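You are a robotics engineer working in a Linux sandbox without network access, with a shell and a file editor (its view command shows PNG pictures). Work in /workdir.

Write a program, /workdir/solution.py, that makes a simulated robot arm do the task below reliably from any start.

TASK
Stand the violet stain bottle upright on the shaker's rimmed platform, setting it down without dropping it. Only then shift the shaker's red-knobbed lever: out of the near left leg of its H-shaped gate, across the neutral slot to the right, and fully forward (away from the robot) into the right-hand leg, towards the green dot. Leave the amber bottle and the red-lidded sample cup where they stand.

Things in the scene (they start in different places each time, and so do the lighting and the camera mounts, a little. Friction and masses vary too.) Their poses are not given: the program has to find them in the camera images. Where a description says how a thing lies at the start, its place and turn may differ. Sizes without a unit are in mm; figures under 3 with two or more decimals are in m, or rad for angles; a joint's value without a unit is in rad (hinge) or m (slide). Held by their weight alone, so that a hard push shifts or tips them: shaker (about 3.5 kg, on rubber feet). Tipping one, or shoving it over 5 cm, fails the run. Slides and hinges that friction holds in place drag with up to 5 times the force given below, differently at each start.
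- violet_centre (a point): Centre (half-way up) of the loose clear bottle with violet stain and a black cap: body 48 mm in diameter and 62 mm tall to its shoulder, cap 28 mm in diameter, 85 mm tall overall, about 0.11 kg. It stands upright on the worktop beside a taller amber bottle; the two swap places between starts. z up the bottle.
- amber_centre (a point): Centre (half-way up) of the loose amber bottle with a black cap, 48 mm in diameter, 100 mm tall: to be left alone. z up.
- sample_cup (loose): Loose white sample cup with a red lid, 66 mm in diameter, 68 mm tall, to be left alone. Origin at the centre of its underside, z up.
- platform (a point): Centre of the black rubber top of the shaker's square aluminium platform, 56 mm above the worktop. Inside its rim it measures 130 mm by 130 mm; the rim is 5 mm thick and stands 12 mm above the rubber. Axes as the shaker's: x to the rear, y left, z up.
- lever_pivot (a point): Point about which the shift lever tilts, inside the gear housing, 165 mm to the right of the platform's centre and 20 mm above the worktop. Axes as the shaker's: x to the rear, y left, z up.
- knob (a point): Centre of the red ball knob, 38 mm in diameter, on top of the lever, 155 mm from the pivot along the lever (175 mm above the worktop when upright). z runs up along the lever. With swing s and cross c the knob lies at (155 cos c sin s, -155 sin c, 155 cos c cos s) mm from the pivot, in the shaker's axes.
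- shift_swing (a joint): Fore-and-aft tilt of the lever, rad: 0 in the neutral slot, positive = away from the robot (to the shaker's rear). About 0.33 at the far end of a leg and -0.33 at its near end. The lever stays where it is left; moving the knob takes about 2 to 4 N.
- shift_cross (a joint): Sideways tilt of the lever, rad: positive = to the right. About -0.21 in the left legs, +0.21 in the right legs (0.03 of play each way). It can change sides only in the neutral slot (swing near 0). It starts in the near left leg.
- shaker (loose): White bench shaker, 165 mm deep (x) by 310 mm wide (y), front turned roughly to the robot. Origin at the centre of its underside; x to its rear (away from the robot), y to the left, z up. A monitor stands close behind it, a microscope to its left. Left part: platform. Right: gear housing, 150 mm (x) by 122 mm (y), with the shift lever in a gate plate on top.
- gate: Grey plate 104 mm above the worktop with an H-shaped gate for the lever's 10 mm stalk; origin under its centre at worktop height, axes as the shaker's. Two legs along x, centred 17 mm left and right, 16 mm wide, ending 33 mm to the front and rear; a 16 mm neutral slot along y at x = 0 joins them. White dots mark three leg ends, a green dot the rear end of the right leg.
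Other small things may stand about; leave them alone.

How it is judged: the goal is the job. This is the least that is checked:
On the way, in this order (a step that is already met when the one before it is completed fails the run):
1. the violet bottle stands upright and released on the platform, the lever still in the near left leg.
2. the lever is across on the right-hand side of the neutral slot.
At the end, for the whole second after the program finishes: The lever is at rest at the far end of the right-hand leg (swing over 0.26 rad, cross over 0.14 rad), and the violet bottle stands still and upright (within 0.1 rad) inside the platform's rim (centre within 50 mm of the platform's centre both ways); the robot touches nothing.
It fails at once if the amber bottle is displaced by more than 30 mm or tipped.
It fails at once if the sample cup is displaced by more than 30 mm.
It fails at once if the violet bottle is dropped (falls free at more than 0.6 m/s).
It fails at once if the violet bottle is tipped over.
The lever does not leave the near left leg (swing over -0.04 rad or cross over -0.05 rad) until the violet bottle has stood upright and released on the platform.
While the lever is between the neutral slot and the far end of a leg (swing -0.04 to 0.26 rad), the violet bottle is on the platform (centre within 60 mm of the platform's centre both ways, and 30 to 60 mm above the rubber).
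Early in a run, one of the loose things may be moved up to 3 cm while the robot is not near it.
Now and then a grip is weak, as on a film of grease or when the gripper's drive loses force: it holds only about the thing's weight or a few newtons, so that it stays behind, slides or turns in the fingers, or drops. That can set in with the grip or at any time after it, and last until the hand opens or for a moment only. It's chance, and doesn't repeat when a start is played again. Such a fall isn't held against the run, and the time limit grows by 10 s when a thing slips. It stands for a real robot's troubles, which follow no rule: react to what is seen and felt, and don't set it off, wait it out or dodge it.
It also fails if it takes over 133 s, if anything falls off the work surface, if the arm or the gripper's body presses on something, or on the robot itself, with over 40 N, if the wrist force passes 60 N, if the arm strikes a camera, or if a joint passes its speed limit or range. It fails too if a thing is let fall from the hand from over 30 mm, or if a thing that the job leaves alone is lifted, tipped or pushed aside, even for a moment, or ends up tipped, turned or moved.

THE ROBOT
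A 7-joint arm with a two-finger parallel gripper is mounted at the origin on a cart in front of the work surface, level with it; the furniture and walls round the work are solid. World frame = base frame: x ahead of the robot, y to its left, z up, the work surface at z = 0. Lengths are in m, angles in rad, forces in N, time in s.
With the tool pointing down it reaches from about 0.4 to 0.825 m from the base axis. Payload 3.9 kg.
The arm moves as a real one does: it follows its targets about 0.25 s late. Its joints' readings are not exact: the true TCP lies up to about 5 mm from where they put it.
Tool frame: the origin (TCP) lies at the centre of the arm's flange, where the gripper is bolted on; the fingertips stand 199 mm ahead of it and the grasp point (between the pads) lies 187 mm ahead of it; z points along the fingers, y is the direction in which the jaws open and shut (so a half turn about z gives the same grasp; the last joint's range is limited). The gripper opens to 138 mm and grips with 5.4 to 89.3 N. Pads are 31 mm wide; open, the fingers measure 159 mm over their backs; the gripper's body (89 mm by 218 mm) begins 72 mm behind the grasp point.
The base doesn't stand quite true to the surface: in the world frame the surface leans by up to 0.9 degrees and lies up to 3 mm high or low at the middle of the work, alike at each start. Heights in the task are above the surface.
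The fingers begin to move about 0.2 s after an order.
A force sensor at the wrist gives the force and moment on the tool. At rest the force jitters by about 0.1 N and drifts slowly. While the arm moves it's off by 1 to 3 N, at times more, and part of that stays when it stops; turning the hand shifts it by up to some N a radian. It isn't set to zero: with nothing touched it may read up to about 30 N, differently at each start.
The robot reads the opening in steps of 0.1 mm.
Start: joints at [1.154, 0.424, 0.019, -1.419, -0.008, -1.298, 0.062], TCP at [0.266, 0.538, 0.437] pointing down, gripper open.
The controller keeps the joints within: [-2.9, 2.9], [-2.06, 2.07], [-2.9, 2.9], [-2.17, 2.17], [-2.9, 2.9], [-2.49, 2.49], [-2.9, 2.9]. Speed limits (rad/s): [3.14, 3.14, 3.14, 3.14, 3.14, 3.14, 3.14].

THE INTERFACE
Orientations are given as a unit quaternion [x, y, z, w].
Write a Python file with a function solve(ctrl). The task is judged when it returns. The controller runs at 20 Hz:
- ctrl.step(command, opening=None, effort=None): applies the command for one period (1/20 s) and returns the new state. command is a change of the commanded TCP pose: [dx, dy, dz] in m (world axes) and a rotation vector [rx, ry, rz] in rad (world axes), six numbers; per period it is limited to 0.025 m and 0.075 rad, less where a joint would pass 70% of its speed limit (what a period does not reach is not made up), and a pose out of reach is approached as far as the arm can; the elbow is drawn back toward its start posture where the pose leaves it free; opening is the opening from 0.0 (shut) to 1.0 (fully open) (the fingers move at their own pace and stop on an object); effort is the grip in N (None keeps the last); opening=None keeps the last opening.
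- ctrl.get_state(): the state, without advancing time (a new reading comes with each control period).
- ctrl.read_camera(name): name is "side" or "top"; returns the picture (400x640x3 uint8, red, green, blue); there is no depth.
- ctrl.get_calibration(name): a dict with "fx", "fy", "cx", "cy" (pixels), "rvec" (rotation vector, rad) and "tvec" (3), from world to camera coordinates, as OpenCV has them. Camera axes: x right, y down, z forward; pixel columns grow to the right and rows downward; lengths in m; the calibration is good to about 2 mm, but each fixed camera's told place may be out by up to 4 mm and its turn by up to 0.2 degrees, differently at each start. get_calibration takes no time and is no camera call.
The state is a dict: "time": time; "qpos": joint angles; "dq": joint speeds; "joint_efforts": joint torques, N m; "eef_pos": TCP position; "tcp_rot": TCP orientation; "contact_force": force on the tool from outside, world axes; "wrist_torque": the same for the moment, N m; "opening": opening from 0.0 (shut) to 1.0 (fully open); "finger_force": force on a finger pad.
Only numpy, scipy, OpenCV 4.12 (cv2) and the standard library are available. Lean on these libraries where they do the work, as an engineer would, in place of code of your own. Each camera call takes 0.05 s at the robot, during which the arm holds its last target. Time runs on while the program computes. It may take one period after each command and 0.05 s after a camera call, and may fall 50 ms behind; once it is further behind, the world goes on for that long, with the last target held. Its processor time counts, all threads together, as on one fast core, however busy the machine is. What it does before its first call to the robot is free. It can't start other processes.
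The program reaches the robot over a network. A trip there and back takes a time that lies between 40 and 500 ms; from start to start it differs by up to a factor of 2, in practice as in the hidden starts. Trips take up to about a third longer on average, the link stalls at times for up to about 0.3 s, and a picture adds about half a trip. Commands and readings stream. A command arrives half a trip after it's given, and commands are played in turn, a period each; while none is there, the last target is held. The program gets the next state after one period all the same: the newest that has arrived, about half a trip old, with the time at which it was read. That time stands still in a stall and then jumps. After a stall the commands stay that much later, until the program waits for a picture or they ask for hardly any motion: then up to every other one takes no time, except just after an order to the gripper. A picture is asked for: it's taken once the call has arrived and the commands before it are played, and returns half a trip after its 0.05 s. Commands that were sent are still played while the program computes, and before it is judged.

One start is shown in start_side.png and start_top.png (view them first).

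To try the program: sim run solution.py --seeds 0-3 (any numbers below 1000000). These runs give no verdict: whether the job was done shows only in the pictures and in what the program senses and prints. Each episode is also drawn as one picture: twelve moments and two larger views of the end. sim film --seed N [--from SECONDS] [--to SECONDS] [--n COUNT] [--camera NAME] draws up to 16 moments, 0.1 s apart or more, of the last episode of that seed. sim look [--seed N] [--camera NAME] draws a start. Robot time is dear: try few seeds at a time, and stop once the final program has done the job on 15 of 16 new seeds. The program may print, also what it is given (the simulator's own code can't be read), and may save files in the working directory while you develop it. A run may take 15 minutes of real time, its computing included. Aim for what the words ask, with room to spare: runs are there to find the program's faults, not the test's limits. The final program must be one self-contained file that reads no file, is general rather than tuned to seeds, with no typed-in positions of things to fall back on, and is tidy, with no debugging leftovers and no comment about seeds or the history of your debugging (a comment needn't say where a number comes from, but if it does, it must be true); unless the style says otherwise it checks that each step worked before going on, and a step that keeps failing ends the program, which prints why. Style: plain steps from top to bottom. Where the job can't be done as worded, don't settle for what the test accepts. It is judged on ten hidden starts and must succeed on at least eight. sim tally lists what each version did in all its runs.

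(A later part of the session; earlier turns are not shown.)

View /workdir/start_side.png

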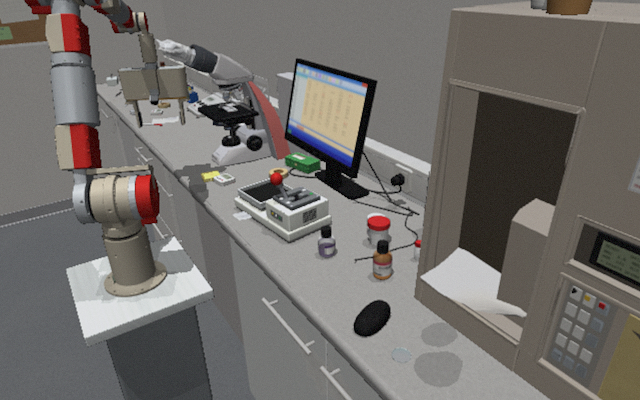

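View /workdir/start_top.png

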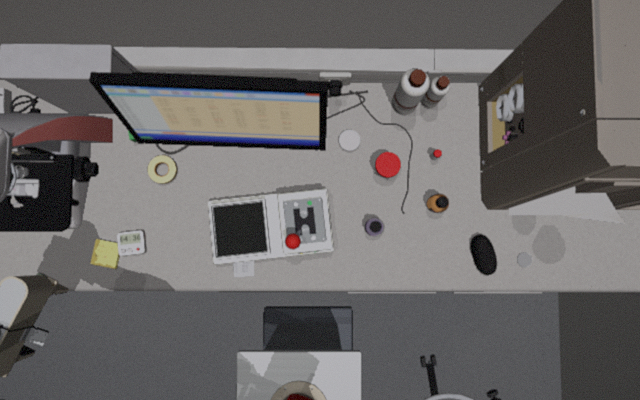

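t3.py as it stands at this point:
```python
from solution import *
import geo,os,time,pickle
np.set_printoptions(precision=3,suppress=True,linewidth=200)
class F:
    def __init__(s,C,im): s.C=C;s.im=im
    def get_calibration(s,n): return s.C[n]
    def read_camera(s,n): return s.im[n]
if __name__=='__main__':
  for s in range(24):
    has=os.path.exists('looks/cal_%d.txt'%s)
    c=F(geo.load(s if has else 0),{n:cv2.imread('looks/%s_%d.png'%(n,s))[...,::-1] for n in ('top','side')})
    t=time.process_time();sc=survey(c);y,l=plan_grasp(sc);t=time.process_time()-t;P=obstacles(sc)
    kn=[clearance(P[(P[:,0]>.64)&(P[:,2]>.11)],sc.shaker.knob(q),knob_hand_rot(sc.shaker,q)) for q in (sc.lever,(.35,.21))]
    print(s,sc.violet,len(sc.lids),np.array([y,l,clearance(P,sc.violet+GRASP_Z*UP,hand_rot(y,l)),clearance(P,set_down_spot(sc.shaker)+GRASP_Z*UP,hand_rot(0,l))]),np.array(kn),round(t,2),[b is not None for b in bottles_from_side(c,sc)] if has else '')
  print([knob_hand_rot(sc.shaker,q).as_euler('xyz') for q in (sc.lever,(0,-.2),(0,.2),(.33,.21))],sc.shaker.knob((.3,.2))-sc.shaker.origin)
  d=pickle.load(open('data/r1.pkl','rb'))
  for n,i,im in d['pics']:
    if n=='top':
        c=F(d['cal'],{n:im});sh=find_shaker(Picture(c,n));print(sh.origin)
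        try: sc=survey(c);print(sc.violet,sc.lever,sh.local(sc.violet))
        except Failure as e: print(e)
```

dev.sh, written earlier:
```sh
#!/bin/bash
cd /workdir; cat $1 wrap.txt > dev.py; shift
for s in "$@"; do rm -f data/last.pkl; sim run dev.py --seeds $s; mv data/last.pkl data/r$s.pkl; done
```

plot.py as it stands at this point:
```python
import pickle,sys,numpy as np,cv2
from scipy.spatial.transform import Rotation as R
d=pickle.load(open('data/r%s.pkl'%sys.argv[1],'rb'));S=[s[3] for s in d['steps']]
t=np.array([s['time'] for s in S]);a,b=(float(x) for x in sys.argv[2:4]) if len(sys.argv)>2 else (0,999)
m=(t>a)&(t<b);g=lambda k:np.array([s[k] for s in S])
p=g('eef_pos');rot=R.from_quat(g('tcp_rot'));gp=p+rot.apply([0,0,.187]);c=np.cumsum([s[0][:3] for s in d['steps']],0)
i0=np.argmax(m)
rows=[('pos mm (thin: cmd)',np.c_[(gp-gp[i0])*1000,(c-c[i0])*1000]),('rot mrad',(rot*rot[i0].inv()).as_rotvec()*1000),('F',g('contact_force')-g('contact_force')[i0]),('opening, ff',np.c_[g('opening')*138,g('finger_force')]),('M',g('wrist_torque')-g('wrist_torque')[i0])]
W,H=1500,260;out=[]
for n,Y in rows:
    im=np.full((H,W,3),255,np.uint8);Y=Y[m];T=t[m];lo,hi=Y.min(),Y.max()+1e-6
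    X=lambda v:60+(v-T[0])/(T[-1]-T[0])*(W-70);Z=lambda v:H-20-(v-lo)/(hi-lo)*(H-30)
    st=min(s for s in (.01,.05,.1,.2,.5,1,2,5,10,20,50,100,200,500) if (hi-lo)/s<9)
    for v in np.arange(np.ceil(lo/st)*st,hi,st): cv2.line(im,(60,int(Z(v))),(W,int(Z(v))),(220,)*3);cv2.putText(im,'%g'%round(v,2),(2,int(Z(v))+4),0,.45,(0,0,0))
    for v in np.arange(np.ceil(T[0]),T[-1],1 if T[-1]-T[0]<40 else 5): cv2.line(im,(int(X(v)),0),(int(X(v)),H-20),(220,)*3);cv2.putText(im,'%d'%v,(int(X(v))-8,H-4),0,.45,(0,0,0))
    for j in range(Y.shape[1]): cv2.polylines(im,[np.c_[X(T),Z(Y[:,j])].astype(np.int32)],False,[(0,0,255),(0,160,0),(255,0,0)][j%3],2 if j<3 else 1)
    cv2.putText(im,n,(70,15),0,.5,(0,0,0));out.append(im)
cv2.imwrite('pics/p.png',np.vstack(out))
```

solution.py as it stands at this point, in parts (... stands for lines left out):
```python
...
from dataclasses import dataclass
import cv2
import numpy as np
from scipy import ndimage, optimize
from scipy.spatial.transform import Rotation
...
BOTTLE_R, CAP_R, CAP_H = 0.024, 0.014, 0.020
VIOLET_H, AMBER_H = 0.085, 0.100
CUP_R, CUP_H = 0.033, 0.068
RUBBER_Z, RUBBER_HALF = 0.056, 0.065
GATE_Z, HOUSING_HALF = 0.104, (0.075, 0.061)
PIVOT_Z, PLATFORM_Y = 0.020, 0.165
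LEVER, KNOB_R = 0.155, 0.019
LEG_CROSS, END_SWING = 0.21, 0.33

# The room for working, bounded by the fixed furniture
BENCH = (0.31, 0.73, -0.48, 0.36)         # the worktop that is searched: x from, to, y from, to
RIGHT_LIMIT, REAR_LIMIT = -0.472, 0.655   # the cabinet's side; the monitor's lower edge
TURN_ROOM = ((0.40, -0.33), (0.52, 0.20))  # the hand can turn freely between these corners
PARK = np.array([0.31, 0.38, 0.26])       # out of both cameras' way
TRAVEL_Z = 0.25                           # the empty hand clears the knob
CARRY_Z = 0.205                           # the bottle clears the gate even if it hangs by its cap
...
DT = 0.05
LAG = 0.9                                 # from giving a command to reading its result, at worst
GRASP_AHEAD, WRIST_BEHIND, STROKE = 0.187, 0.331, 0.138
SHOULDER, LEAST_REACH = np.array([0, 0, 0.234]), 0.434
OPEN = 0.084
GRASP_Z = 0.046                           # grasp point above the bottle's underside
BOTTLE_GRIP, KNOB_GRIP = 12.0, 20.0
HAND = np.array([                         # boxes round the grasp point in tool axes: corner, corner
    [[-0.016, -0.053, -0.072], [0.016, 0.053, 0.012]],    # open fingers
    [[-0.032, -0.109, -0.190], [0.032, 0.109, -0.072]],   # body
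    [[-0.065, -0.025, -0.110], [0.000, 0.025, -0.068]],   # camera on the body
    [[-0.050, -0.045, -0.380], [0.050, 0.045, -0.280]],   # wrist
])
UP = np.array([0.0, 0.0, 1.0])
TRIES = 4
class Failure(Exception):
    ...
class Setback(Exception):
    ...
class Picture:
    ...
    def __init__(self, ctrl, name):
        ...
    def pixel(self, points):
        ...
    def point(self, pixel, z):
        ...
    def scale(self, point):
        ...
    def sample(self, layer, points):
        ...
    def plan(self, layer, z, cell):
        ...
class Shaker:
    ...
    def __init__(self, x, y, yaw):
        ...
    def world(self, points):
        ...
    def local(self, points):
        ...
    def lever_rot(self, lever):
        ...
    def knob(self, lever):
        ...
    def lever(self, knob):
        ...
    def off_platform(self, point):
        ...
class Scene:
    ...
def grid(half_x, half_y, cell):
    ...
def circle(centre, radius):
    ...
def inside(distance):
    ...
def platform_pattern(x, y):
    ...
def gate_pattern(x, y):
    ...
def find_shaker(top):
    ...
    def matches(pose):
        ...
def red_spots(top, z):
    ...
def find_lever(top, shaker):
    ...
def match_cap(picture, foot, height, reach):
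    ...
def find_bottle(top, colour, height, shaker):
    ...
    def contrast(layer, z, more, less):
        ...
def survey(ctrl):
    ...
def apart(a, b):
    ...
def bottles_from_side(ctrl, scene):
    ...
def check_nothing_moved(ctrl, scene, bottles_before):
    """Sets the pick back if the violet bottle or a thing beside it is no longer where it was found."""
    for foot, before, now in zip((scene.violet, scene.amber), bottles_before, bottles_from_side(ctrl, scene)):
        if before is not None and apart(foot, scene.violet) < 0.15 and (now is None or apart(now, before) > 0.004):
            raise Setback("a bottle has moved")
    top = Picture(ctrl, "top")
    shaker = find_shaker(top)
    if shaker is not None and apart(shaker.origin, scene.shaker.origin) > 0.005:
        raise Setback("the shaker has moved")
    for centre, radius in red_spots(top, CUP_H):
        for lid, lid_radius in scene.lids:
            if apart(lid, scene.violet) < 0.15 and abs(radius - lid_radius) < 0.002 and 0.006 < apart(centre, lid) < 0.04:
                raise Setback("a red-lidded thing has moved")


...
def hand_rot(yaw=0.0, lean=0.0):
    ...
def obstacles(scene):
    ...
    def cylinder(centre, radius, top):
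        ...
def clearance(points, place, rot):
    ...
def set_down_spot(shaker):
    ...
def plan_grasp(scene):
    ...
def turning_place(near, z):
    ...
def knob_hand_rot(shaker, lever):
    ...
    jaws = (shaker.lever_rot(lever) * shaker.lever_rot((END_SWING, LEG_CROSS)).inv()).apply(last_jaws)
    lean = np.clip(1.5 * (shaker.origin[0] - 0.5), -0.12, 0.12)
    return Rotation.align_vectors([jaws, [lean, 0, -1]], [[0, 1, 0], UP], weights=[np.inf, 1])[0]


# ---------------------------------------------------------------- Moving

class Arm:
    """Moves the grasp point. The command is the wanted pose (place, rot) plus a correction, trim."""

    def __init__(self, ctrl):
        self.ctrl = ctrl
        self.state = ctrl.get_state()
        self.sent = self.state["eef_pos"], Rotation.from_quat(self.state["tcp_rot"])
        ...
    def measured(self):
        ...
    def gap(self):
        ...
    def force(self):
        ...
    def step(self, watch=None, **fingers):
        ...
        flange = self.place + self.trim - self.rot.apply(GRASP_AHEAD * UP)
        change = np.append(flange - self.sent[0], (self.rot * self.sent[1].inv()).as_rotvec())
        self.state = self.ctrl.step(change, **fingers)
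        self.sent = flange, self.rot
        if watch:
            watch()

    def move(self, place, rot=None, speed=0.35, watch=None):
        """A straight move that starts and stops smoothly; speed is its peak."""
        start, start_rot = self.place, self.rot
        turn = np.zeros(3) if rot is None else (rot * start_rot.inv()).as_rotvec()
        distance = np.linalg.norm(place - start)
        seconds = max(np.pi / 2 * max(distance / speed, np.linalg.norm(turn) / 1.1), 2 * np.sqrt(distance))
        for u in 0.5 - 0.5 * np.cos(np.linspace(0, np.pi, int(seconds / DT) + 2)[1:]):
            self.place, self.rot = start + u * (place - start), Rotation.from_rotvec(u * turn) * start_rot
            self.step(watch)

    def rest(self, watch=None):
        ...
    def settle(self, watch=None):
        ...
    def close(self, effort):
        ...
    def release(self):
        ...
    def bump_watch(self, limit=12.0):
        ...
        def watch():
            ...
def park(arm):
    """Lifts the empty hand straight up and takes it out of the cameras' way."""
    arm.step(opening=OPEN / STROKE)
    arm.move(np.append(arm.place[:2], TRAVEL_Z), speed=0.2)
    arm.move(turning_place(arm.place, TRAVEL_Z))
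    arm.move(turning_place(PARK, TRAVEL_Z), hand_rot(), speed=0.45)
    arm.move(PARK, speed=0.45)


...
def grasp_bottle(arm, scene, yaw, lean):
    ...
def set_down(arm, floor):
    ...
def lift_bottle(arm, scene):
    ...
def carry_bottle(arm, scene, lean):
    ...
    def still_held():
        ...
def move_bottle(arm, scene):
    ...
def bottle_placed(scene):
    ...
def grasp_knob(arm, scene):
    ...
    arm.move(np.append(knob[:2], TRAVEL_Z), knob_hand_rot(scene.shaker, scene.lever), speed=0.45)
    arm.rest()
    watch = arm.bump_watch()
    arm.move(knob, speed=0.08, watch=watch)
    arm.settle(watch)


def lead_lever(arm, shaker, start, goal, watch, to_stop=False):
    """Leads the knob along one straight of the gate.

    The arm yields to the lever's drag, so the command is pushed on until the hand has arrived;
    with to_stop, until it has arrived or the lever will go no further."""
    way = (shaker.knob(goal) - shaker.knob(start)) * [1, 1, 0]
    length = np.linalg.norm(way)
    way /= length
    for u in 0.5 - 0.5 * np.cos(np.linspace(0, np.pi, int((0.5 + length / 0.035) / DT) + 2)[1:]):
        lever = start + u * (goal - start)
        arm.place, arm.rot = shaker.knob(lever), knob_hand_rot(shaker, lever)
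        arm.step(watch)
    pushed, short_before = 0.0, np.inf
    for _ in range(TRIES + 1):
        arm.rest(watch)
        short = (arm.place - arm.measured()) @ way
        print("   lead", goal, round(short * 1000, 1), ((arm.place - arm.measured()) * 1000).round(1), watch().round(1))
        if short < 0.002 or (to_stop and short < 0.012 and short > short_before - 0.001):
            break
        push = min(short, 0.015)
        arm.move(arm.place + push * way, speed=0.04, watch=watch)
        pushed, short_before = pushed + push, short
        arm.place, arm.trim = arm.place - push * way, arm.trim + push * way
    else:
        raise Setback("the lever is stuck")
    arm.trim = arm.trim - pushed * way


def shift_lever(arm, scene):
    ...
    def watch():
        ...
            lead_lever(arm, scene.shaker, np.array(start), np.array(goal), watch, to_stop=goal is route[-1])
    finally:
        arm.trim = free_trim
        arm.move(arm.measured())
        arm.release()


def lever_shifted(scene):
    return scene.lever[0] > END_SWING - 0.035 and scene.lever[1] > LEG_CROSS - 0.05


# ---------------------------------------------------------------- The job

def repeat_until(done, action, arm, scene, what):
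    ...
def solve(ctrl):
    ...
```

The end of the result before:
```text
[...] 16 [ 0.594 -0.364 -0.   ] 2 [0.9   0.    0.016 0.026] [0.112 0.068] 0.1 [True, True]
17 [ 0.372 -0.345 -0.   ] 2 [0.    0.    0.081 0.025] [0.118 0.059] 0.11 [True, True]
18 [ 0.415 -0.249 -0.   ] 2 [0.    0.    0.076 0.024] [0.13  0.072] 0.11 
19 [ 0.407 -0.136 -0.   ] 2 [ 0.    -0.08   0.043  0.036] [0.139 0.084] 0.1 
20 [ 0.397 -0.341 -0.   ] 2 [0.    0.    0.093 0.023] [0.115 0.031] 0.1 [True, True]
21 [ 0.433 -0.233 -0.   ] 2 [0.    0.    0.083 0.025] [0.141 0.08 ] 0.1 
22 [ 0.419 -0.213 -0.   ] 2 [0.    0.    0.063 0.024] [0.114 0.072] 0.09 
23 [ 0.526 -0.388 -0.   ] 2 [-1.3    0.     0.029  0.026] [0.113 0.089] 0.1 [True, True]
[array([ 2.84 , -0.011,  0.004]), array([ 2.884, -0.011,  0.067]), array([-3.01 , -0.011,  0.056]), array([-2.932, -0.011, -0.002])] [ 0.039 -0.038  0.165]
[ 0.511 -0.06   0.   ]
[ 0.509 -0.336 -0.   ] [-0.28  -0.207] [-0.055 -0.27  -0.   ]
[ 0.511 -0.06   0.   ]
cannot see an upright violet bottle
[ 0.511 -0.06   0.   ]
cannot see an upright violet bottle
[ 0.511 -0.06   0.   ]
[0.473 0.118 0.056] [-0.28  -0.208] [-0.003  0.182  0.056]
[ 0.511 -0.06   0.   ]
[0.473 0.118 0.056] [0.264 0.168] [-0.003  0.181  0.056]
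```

```bash
cd /workdir; ./dev.sh solution.py 3 9 13
```

```text
seed 3: ran (95.22 s, 0.21 s of it while the program computed)
  peaks (forces smoothed over 0.04 s; joint_speed as a share of its limit): {'wrist_N': 18.41, 'joint_speed': 0.42}
  printed:
    10 s: a bottle has moved
    52 s: the bottle stands on the platform
       lead [ 0.         -0.20680116] 1.3 [ 1.4 -2.7  0.9] [-3.7  7.6  8.6]
       lead [0.   0.22] 5.2 [ 2.8 -5.1  1.4] [ 2.4  7.3 -5. ]
       lead [0.   0.22] 3.6 [ 2.6 -3.6  1.7] [ 2.  10.1 -3.6]
       lead [0.   0.22] 3.0 [ 2.4 -2.9  1.9] [ 1.2 12.8 -1.8]
       lead [0.   0.22] 2.6 [ 2.3 -2.5  2. ] [ 0.5 15.4 -0.3]
       lead [0.   0.22] 2.3 [ 2.3 -2.2  2.1] [ 0.2 17.5 -0. ]
    72 s: the lever is stuck
       lead [0.345 0.21 ] 3.9 [ 4.2 -3.4 -0.8] [-2.8  3.4  5.6]
       lead [0.345 0.21 ] -0.9 [-0.6 -3.8  0.5] [-7.4  4.   2.2]
    93 s: done; swing 0.32, cross 0.23, bottle 11 mm from the platform's centre
seed 3 drawn, picture: /workdir/pics/film_14_3.png
1 run
seed 9: ran (65.92 s, 0.17 s of it while the program computed)
  peaks (forces smoothed over 0.04 s; joint_speed as a share of its limit): {'wrist_N': 13.25, 'joint_speed': 0.65}
  printed:
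    8 s: a bottle has moved
    40 s: the bottle stands on the platform
       lead [ 0.         -0.18558206] 6.4 [ 6.2  1.5 -1.1] [-7.9  3.9  4.2]
       lead [ 0.         -0.18558206] 0.5 [ 0.3  1.1 -1.3] [-7.6  3.5  2.4]
       lead [0.   0.22] 0.2 [ 3.7  0.2 -1.1] [ 0.2  5.2 -5.8]
       lead [0.345 0.21 ] 5.3 [ 4.9  3.1 -3. ] [-7.5  2.   3.1]
       lead [0.345 0.21 ] 0.5 [ 0.2  2.3 -1.7] [-8.6  2.3 -0.5]
    64 s: done; swing 0.30, cross 0.23, bottle 11 mm from the platform's centre
seed 9 drawn, picture: /workdir/pics/film_15_9.png
1 run
seed 13: ran (69.77 s, 0.21 s of it while the program computed)
  peaks (forces smoothed over 0.04 s; joint_speed as a share of its limit): {'wrist_N': 25.31, 'joint_speed': 0.33}
  printed:
    8 s: the shaker has moved
    45 s: the bottle stands on the platform
       lead [ 0.         -0.18801957] 4.9 [ 5.1  1.5 -1.8] [-2.7  4.6  7.1]
       lead [ 0.         -0.18801957] -3.4 [-3.2  1.7 -2.3] [-2.9 -1.3 -9.6]
       lead [0.   0.22] 1.6 [-2.6 -1.3 -2.1] [ 0.5  1.5 11.9]
       lead [0.345 0.21 ] 5.0 [ 5.1  0.1 -3.1] [-0.6 -1.4  8.6]
       lead [0.345 0.21 ] -0.2 [-0.2  0.  -1.8] [-6.3 -0.3 -0.1]
    67 s: done; swing 0.32, cross 0.23, bottle 14 mm from the platform's centre
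seed 13 drawn, picture: /workdir/pics/film_16_13.png
1 run
```

```bash
cd /workdir; cat > an.py <<'E'
from t3 import *
import sys
for s in sys.argv[1:]:
    d=pickle.load(open('data/r%s.pkl'%s,'rb'));S=[x[3] for x in d['steps']];t=np.array([x['time'] for x in S]);sc=None
    dq=np.abs([x['dq'] for x in S]);f=np.array([x['contact_force'] for x in S]);f=np.linalg.norm(f-f[0],axis=1)
    print('seed',s,'dq',dq.max(0),t[dq.max(1).argmax()],'F',f.max(),t[f.argmax()])
    for n,i,im in d['pics']:
        c=F(d['cal'],{n:im});T=round(t[max(i-1,0)],1)
        if n=='top':
            try: sc=survey(c);print(T,n,sc.shaker.origin[:2],sc.lever,sc.violet,sc.amber[:2],[l[0][:2] for l in sc.lids])
            except Failure as e: sh=find_shaker(Picture(c,n));print(T,n,sh and sh.origin[:2],e)
        else: print(T,n,bottles_from_side(c,sc))
E
python3 an.py 3 9 13 | sed 's/array//g'; python3 plot.py 13 20 66; cp pics/p.png pics/p2.png;  python3 plot.py 3 56 92
```

View /workdir/pics/p2.png

View /workdir/pics/film_14_3.png

```text
seed 3 dq [0.829 0.38  0.476 0.617 0.374 0.411 1.321] 77.85 F 19.6785007546401 62.8833
1.4 top [ 0.563 -0.042] [-0.184 -0.206] [ 0.581 -0.411 -0.   ] [ 0.363 -0.292] [([ 0.675, -0.224]), ([ 0.658, -0.355])]
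1.4 side [([ 0.576, -0.414, -0.   ]), ([ 0.361, -0.295,  0.   ])]
9.5 side [([ 0.557, -0.414, -0.   ]), ([ 0.361, -0.295,  0.   ])]
14.9 top [ 0.563 -0.042] [-0.183 -0.206] [ 0.561 -0.411 -0.   ] [ 0.363 -0.292] [([ 0.675, -0.224]), ([ 0.658, -0.355])]
14.9 side [([ 0.556, -0.414, -0.   ]), ([ 0.361, -0.295,  0.   ])]
23.8 side [([ 0.556, -0.413, -0.   ]), ([ 0.361, -0.295,  0.   ])]
23.8 top [ 0.563 -0.042] cannot see an upright violet bottle or an upright amber bottle
33.8 top [ 0.563 -0.042] cannot see an upright violet bottle or an upright amber bottle
51.5 top [ 0.563 -0.042] [-0.183 -0.207] [0.553 0.133 0.056] [ 0.363 -0.292] [([ 0.675, -0.224]), ([ 0.658, -0.355])]
75.3 top [ 0.563 -0.042] [-0.027  0.224] [0.553 0.133 0.056] [ 0.363 -0.292] [([ 0.675, -0.224]), ([ 0.657, -0.355])]
92.7 top [ 0.563 -0.042] [0.322 0.233] [0.553 0.133 0.056] [ 0.363 -0.292] [([ 0.675, -0.224]), ([ 0.657, -0.355])]
seed 9 dq [0.913 0.314 0.437 0.399 0.341 0.505 2.038] 15.2667 F 13.096365729621763 35.7167
1.3 top [ 0.525 -0.019] [-0.217 -0.185] [ 0.438 -0.151 -0.   ] [ 0.56  -0.388] [([ 0.694, -0.209]), ([ 0.662, -0.35 ])]
1.3 side [([ 0.427, -0.154, -0.   ]), ([ 0.546, -0.393,  0.   ])]
7.8 side [None, ([ 0.546, -0.393,  0.   ])]
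11.5 top [ 0.525 -0.019] [-0.218 -0.185] [ 0.425 -0.131 -0.   ] [ 0.56  -0.388] [([ 0.694, -0.209]), ([ 0.662, -0.35 ])]
11.5 side [([ 0.414, -0.133, -0.   ]), ([ 0.546, -0.393,  0.   ])]
17.1 side [([ 0.414, -0.133, -0.   ]), ([ 0.546, -0.393,  0.   ])]
17.1 top [ 0.525 -0.019] cannot see an upright violet bottle
25.7 top [ 0.525 -0.019] cannot see an upright violet bottle
39.7 top [ 0.525 -0.019] [-0.219 -0.186] [0.506 0.156 0.056] [ 0.56  -0.388] [([ 0.694, -0.209]), ([ 0.662, -0.35 ])]
63.5 top [ 0.524 -0.019] [0.296 0.228] [0.506 0.156 0.056] [ 0.559 -0.388] [([ 0.694, -0.209]), ([ 0.662, -0.35 ])]
seed 13 dq [0.955 0.364 0.404 0.452 0.348 0.478 1.041] 66.825 F 25.345874509174028 56.5833
1.4 top [0.441 0.065] [-0.208 -0.186] [ 0.465 -0.307 -0.   ] [ 0.413 -0.25 ] [([ 0.649, -0.214]), ([ 0.659, -0.352])]
1.4 side [([ 0.459, -0.312, -0.   ]), ([ 0.407, -0.254,  0.   ])]
8.1 side [([ 0.461, -0.31 , -0.   ]), ([ 0.407, -0.254,  0.   ])]
8.1 top [0.455 0.045] cannot see an upright violet bottle
13.3 top [0.455 0.045] [-0.209 -0.189] [ 0.465 -0.307 -0.   ] [ 0.413 -0.25 ] [([ 0.649, -0.214]), ([ 0.659, -0.352])]
13.3 side [([ 0.459, -0.312, -0.   ]), ([ 0.407, -0.254,  0.   ])]
20.1 side [([ 0.461, -0.31 , -0.   ]), ([ 0.407, -0.254,  0.   ])]
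20.1 top [0.455 0.045] cannot see an upright violet bottle
29.1 top [0.455 0.045] cannot see an upright violet bottle
44.7 top [0.455 0.045] [-0.207 -0.188] [0.478 0.222 0.056] [ 0.413 -0.25 ] [([ 0.649, -0.214]), ([ 0.659, -0.352])]
67.4 top [0.455 0.045] [0.324 0.229] [0.478 0.222 0.056] [ 0.413 -0.25 ] [([ 0.649, -0.214]), ([ 0.659, -0.352])]
```

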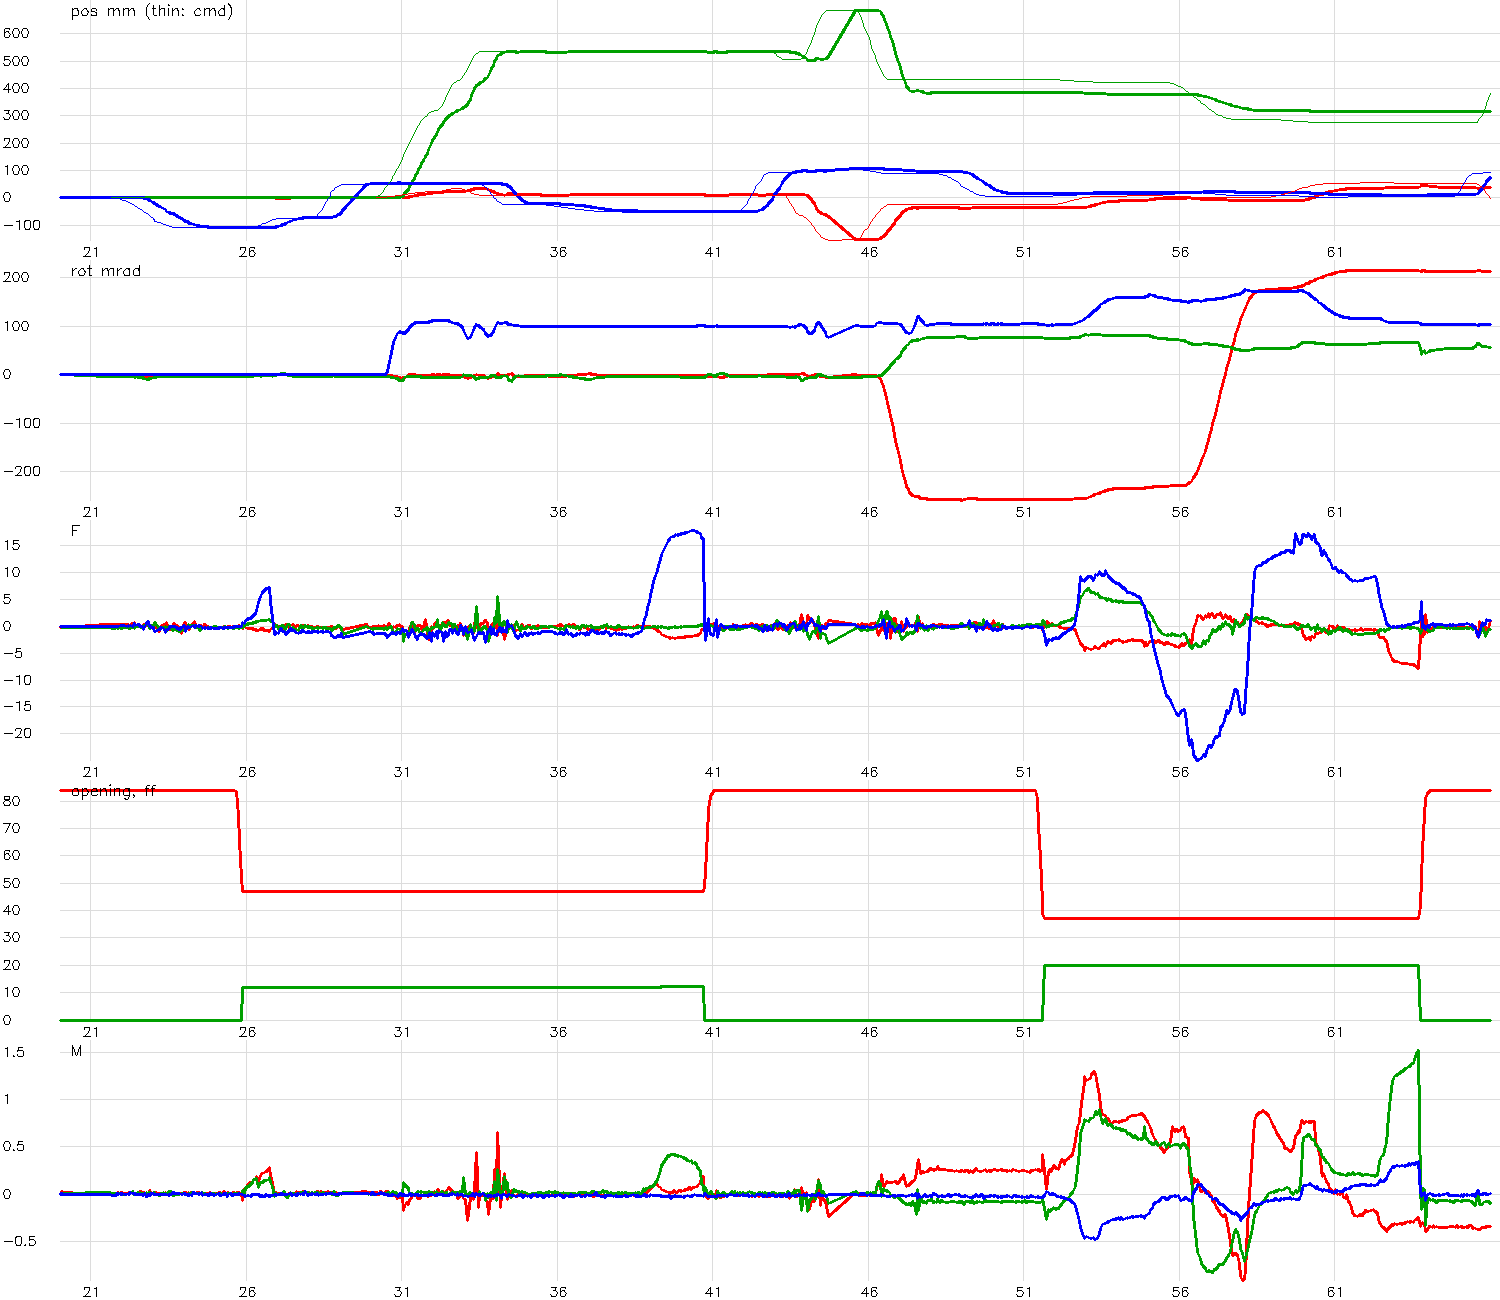

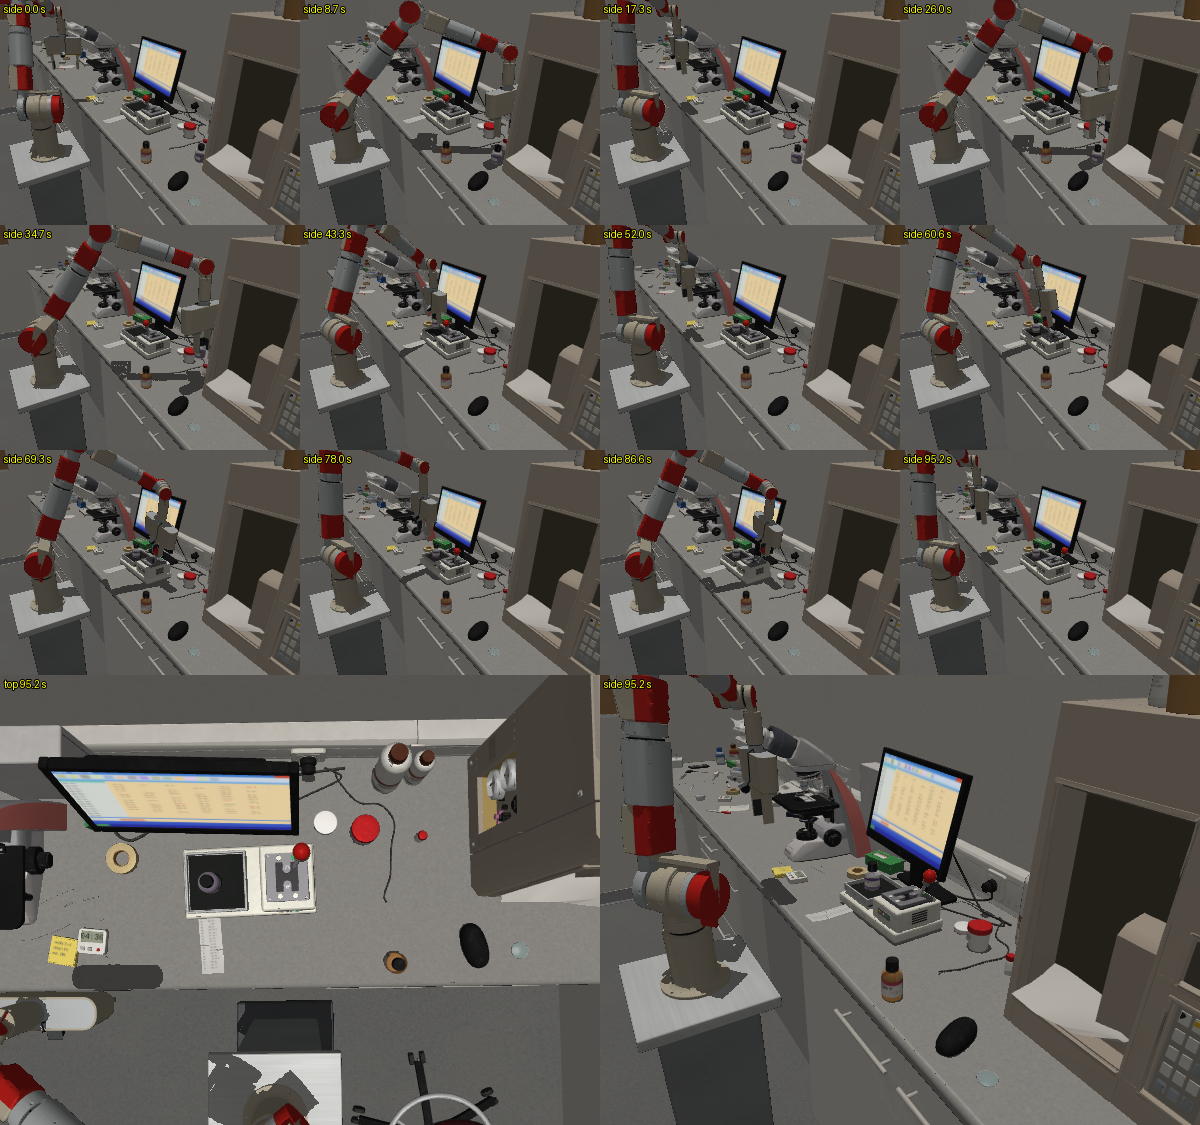

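```bash
cd /workdir; python3 - <<'E'
s=open('solution.py').read()
a=s.index('def lead_lever');b=s.index('def lever_shifted')
s=s[:a]+'''def lead_lever(arm, shaker, start, goal, watch):
    """Leads the knob along one straight of the gate. Returns its direction and the forces against it."""
    way = (shaker.knob(goal) - shaker.knob(start)) * [1, 1, 0]
    length = np.linalg.norm(way)
    forces = []
    for u in ease(0.5 + length / 0.035):
        lever = start + u * (np.array(goal) - start)
        arm.place, arm.rot = shaker.knob(lever), knob_hand_rot(shaker, lever)
        arm.step(watch)
        forces.append(watch.force)
    return way / length, forces


def make_up_lag(arm, way, tolerance, watch):
    """The arm yields to the lever's drag, so the command is pushed on until the hand has arrived."""
    pushed = 0.0
    for _ in range(TRIES):
        arm.rest(watch)
        short = (arm.place - arm.measured()) @ way
        if short < tolerance:
            arm.trim = arm.trim - pushed * way
            return
        for _ in range(10):
            arm.trim = arm.trim + min(short, 0.015) / 10 * way
            arm.step(watch)
        pushed += min(short, 0.015)
    raise Setback("the lever is stuck")


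def lever_shifted(scene):
'''.rsplit('\n\n\n',1)[0]+'\n\n\n'+s[b:]
a=s.index('def lead_lever');b=s.index('def lever_shifted')
s=s[:a]+'''def lead_lever(arm, shaker, start, goal, tolerance, watch):
    """Leads the knob along one straight of the gate until the hand is within tolerance of the goal.

    The arm yields to the lever's drag, so the command is pushed on by what the hand falls short."""
    start, goal = np.array(start), np.array(goal)
    way = (shaker.knob(goal) - shaker.knob(start)) * [1, 1, 0]
    length = np.linalg.norm(way)
    if length < tolerance:
        return
    way /= length
    for u in ease(0.5 + length / 0.035):
        lever = start + u * (goal - start)
        arm.place, arm.rot = shaker.knob(lever), knob_hand_rot(shaker, lever)
        arm.step(watch)
    for _ in range(TRIES):
        arm.rest(watch)
        short = (arm.place - arm.measured()) @ way
        print("   lead", goal, round(short * 1000, 1), ((arm.place - arm.measured()) * 1000).round(1), watch().round(1))
        if short < tolerance:
            return
        for _ in range(10):
            arm.trim = arm.trim + 0.08 * min(short, 0.018) * way
            arm.step(watch)
    raise Setback("the lever is stuck")


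def push_to_stop(arm, shaker, swing, watch):
    """Creeps on up the right leg until the force rises above the lever's drag."""
    def resistance():
        return -watch() @ shaker.lever_rot((swing, LEG_CROSS)).apply([1, 0, 0])

    felt = []
    while swing < END_SWING + 0.09:
        swing += 0.006 * DT / LEVER
        arm.place = shaker.knob((swing, LEG_CROSS))
        arm.step()
        felt.append(resistance())
        if swing > END_SWING - 0.01 and np.mean(felt[-3:]) > np.median(felt) + 3.0:
            break
    print("   stop", round(swing, 3), np.round(felt[::5], 1))
    arm.rest(watch)
    print("   stop", round(resistance(), 1), shaker.lever(arm.measured()))


def shift_lever(arm, scene):
    shaker, (swing, cross) = scene.shaker, scene.lever
    grasp_knob(arm, scene)
    free_force, free_trim = arm.force(), arm.trim
    held = arm.close(KNOB_GRIP)

    def watch():
        """Checks the hold on the knob and gives way up and down, where the arm is stiff. Returns the load."""
        force = arm.force() - free_force
        arm.trim = arm.trim + 0.00004 * DT * force[2] * UP
        if abs(arm.gap() - held) > 0.004:
            raise Setback("the knob slipped in the fingers")
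        if np.linalg.norm(force[:2]) > 24 or abs(force[2]) > 35:
            raise Setback("the lever is jammed")
        return force

    def lead(start, goal, tolerance):
        arm.trim = np.append(free_trim[:2], arm.trim[2])
        lead_lever(arm, shaker, start, goal, tolerance, watch)

    try:
        if abs(held - 2 * KNOB_R) > 0.004:
            raise Setback("the fingers did not close on the knob")
        if cross < LEG_CROSS - 0.06:
            lead((swing, cross), (NEUTRAL_SWING, cross), 0.0025)
            lead((NEUTRAL_SWING, cross), (NEUTRAL_SWING, LEG_CROSS), 0.005)
            swing, cross = NEUTRAL_SWING, LEG_CROSS
        near_end = max(swing, END_SWING - 0.07)
        lead((swing, cross), (near_end, LEG_CROSS), 0.006)
        push_to_stop(arm, shaker, near_end, watch)
    finally:
        arm.step(opening=OPEN / STROKE)
        arm.trim = free_trim
        arm.move(arm.measured())
        arm.rest()


'''+s[b:]
s=s.replace("LEG_CROSS, END_SWING = 0.21, 0.33\n","LEG_CROSS, END_SWING = 0.21, 0.33\nNEUTRAL_SWING = 0.01                      # aimed at from the near leg: the knob trails the hand a little\n")
s=s.replace('''class Arm:''','''def ease(seconds):
    """Shares of a move, one per period, from just after 0 to 1 with a smooth start and stop."""
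    return 0.5 - 0.5 * np.cos(np.linspace(0, np.pi, int(seconds / DT) + 2)[1:])


class Arm:''')
s=s.replace("for u in 0.5 - 0.5 * np.cos(np.linspace(0, np.pi, int(seconds / DT) + 2)[1:]):","for u in ease(seconds):")
s=s.replace("np.linalg.norm(turn) / 1.1","np.linalg.norm(turn) / 0.8").replace(", speed=0.45","").replace("speed=0.35, watch","speed=0.38, watch")
s=s.replace("apart(now, before) > 0.004","apart(now, before) > 0.005")
open('solution.py','w').write(s)
E
./dev.sh solution.py 16 17 20 4
```

```text
seed 16: ran (78.19 s, 0.19 s of it while the program computed)
  peaks (forces smoothed over 0.04 s; joint_speed as a share of its limit): {'wrist_N': 19.99, 'joint_speed': 0.47}
  printed:
    10 s: a bottle has moved
    46 s: the bottle stands on the platform
       lead [ 0.01       -0.19990882] 6.4 [ 6.3 -1.5  1.5] [-6.5  8.4  8. ]
       lead [ 0.01       -0.19990882] 1.6 [ 1.5 -1.3  1.4] [-6.6  8.   6.8]
       lead [0.01 0.21] 3.4 [ 4.7 -3.8  2.6] [ 1.2  6.4 -3.4]
       lead [0.26 0.21] 7.4 [ 7.2 -3.5  0.9] [-5.1  6.1  6.3]
       lead [0.26 0.21] 2.5 [ 2.2 -3.7  1.8] [-6.  6.  3.]
       stop 0.401 [7.  7.2 7.2 7.2 7.1 6.8 6.7 6.9 7.2 7.2 7.3 7.2 7.  7.8 9.8]
       stop 18.1 [0.35911368 0.1822831 ]
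    76 s: done; swing 0.31, cross 0.22, bottle 10 mm from the platform's centre
seed 16 drawn, picture: /workdir/pics/film_17_16.png
1 run
seed 17: ran (75.53 s, 0.22 s of it while the program computed)
  peaks (forces smoothed over 0.04 s; joint_speed as a share of its limit): {'wrist_N': 18.47, 'joint_speed': 0.33}
  printed:
    10 s: the shaker has moved
    45 s: the bottle stands on the platform
       lead [ 0.01       -0.19649576] 4.7 [ 4.7 -0.1  0.3] [-5.7  4.8  8.5]
       lead [ 0.01       -0.19649576] 1.3 [ 1.3 -0.   0.3] [-5.3  4.6  7.1]
       lead [0.01 0.21] 2.4 [ 3.1 -2.6 -0. ] [0.  4.9 2.3]
       lead [0.26 0.21] 4.1 [ 4.  -1.7 -1.1] [-3.9  4.7  4.6]
       stop 0.407 [5.2 5.2 5.3 5.4 5.8 5.7 5.5 5.4 6.2 5.8 5.6 5.6 5.4 6.1 7.1 9.8]
       stop 16.4 [0.35569704 0.1969754 ]
    73 s: done; swing 0.32, cross 0.19, bottle 14 mm from the platform's centre
seed 17 drawn, picture: /workdir/pics/film_18_17.png
1 run
seed 20: ran (54.06 s, 0.23 s of it while the program computed)
  peaks (forces smoothed over 0.04 s; joint_speed as a share of its limit): {'wrist_N': 17.56, 'joint_speed': 0.32}
  printed:
    10 s: a bottle has moved
    Stopped: cannot see an upright violet bottle
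seed 20 drawn, picture: /workdir/pics/film_19_20.png
1 run
seed 4: ran (140.55 s, 0.35 s of it while the program computed)
  peaks (forces smoothed over 0.04 s; joint_speed as a share of its limit): {'wrist_N': 19.62, 'joint_speed': 0.46}
  printed:
    11 s: a bottle has moved
    45 s: the bottle slid in the fingers
    69 s: the bottle slipped out of the fingers
    109 s: the bottle stands on the platform
       lead [ 0.01       -0.19404413] 8.1 [ 8.1 -0.8  0.6] [-6.9  6.5 12.3]
       lead [ 0.01       -0.19404413] 1.7 [1.8 0.1 0.6] [-6.4  6.6  9.5]
       lead [0.01 0.21] 1.7 [ 3.4 -2.3  0.3] [-0.8  5.3 -2.6]
       lead [0.26 0.21] 5.0 [ 4.7 -2.2 -1.3] [-5.3  6.4  3.4]
       stop 0.421 [7.2 7.  6.9 7.1 7.2 7.4 7.3 7.4 7.2 7.8 7.9 7.4 7.5 7.8 7.8 7.8 8.9]
       stop 18.3 [0.36307849 0.19445884]
    138 s: done; swing 0.31, cross 0.19, bottle 11 mm from the platform's centre
seed 4 drawn, picture: /workdir/pics/film_20_4.png
1 run
```

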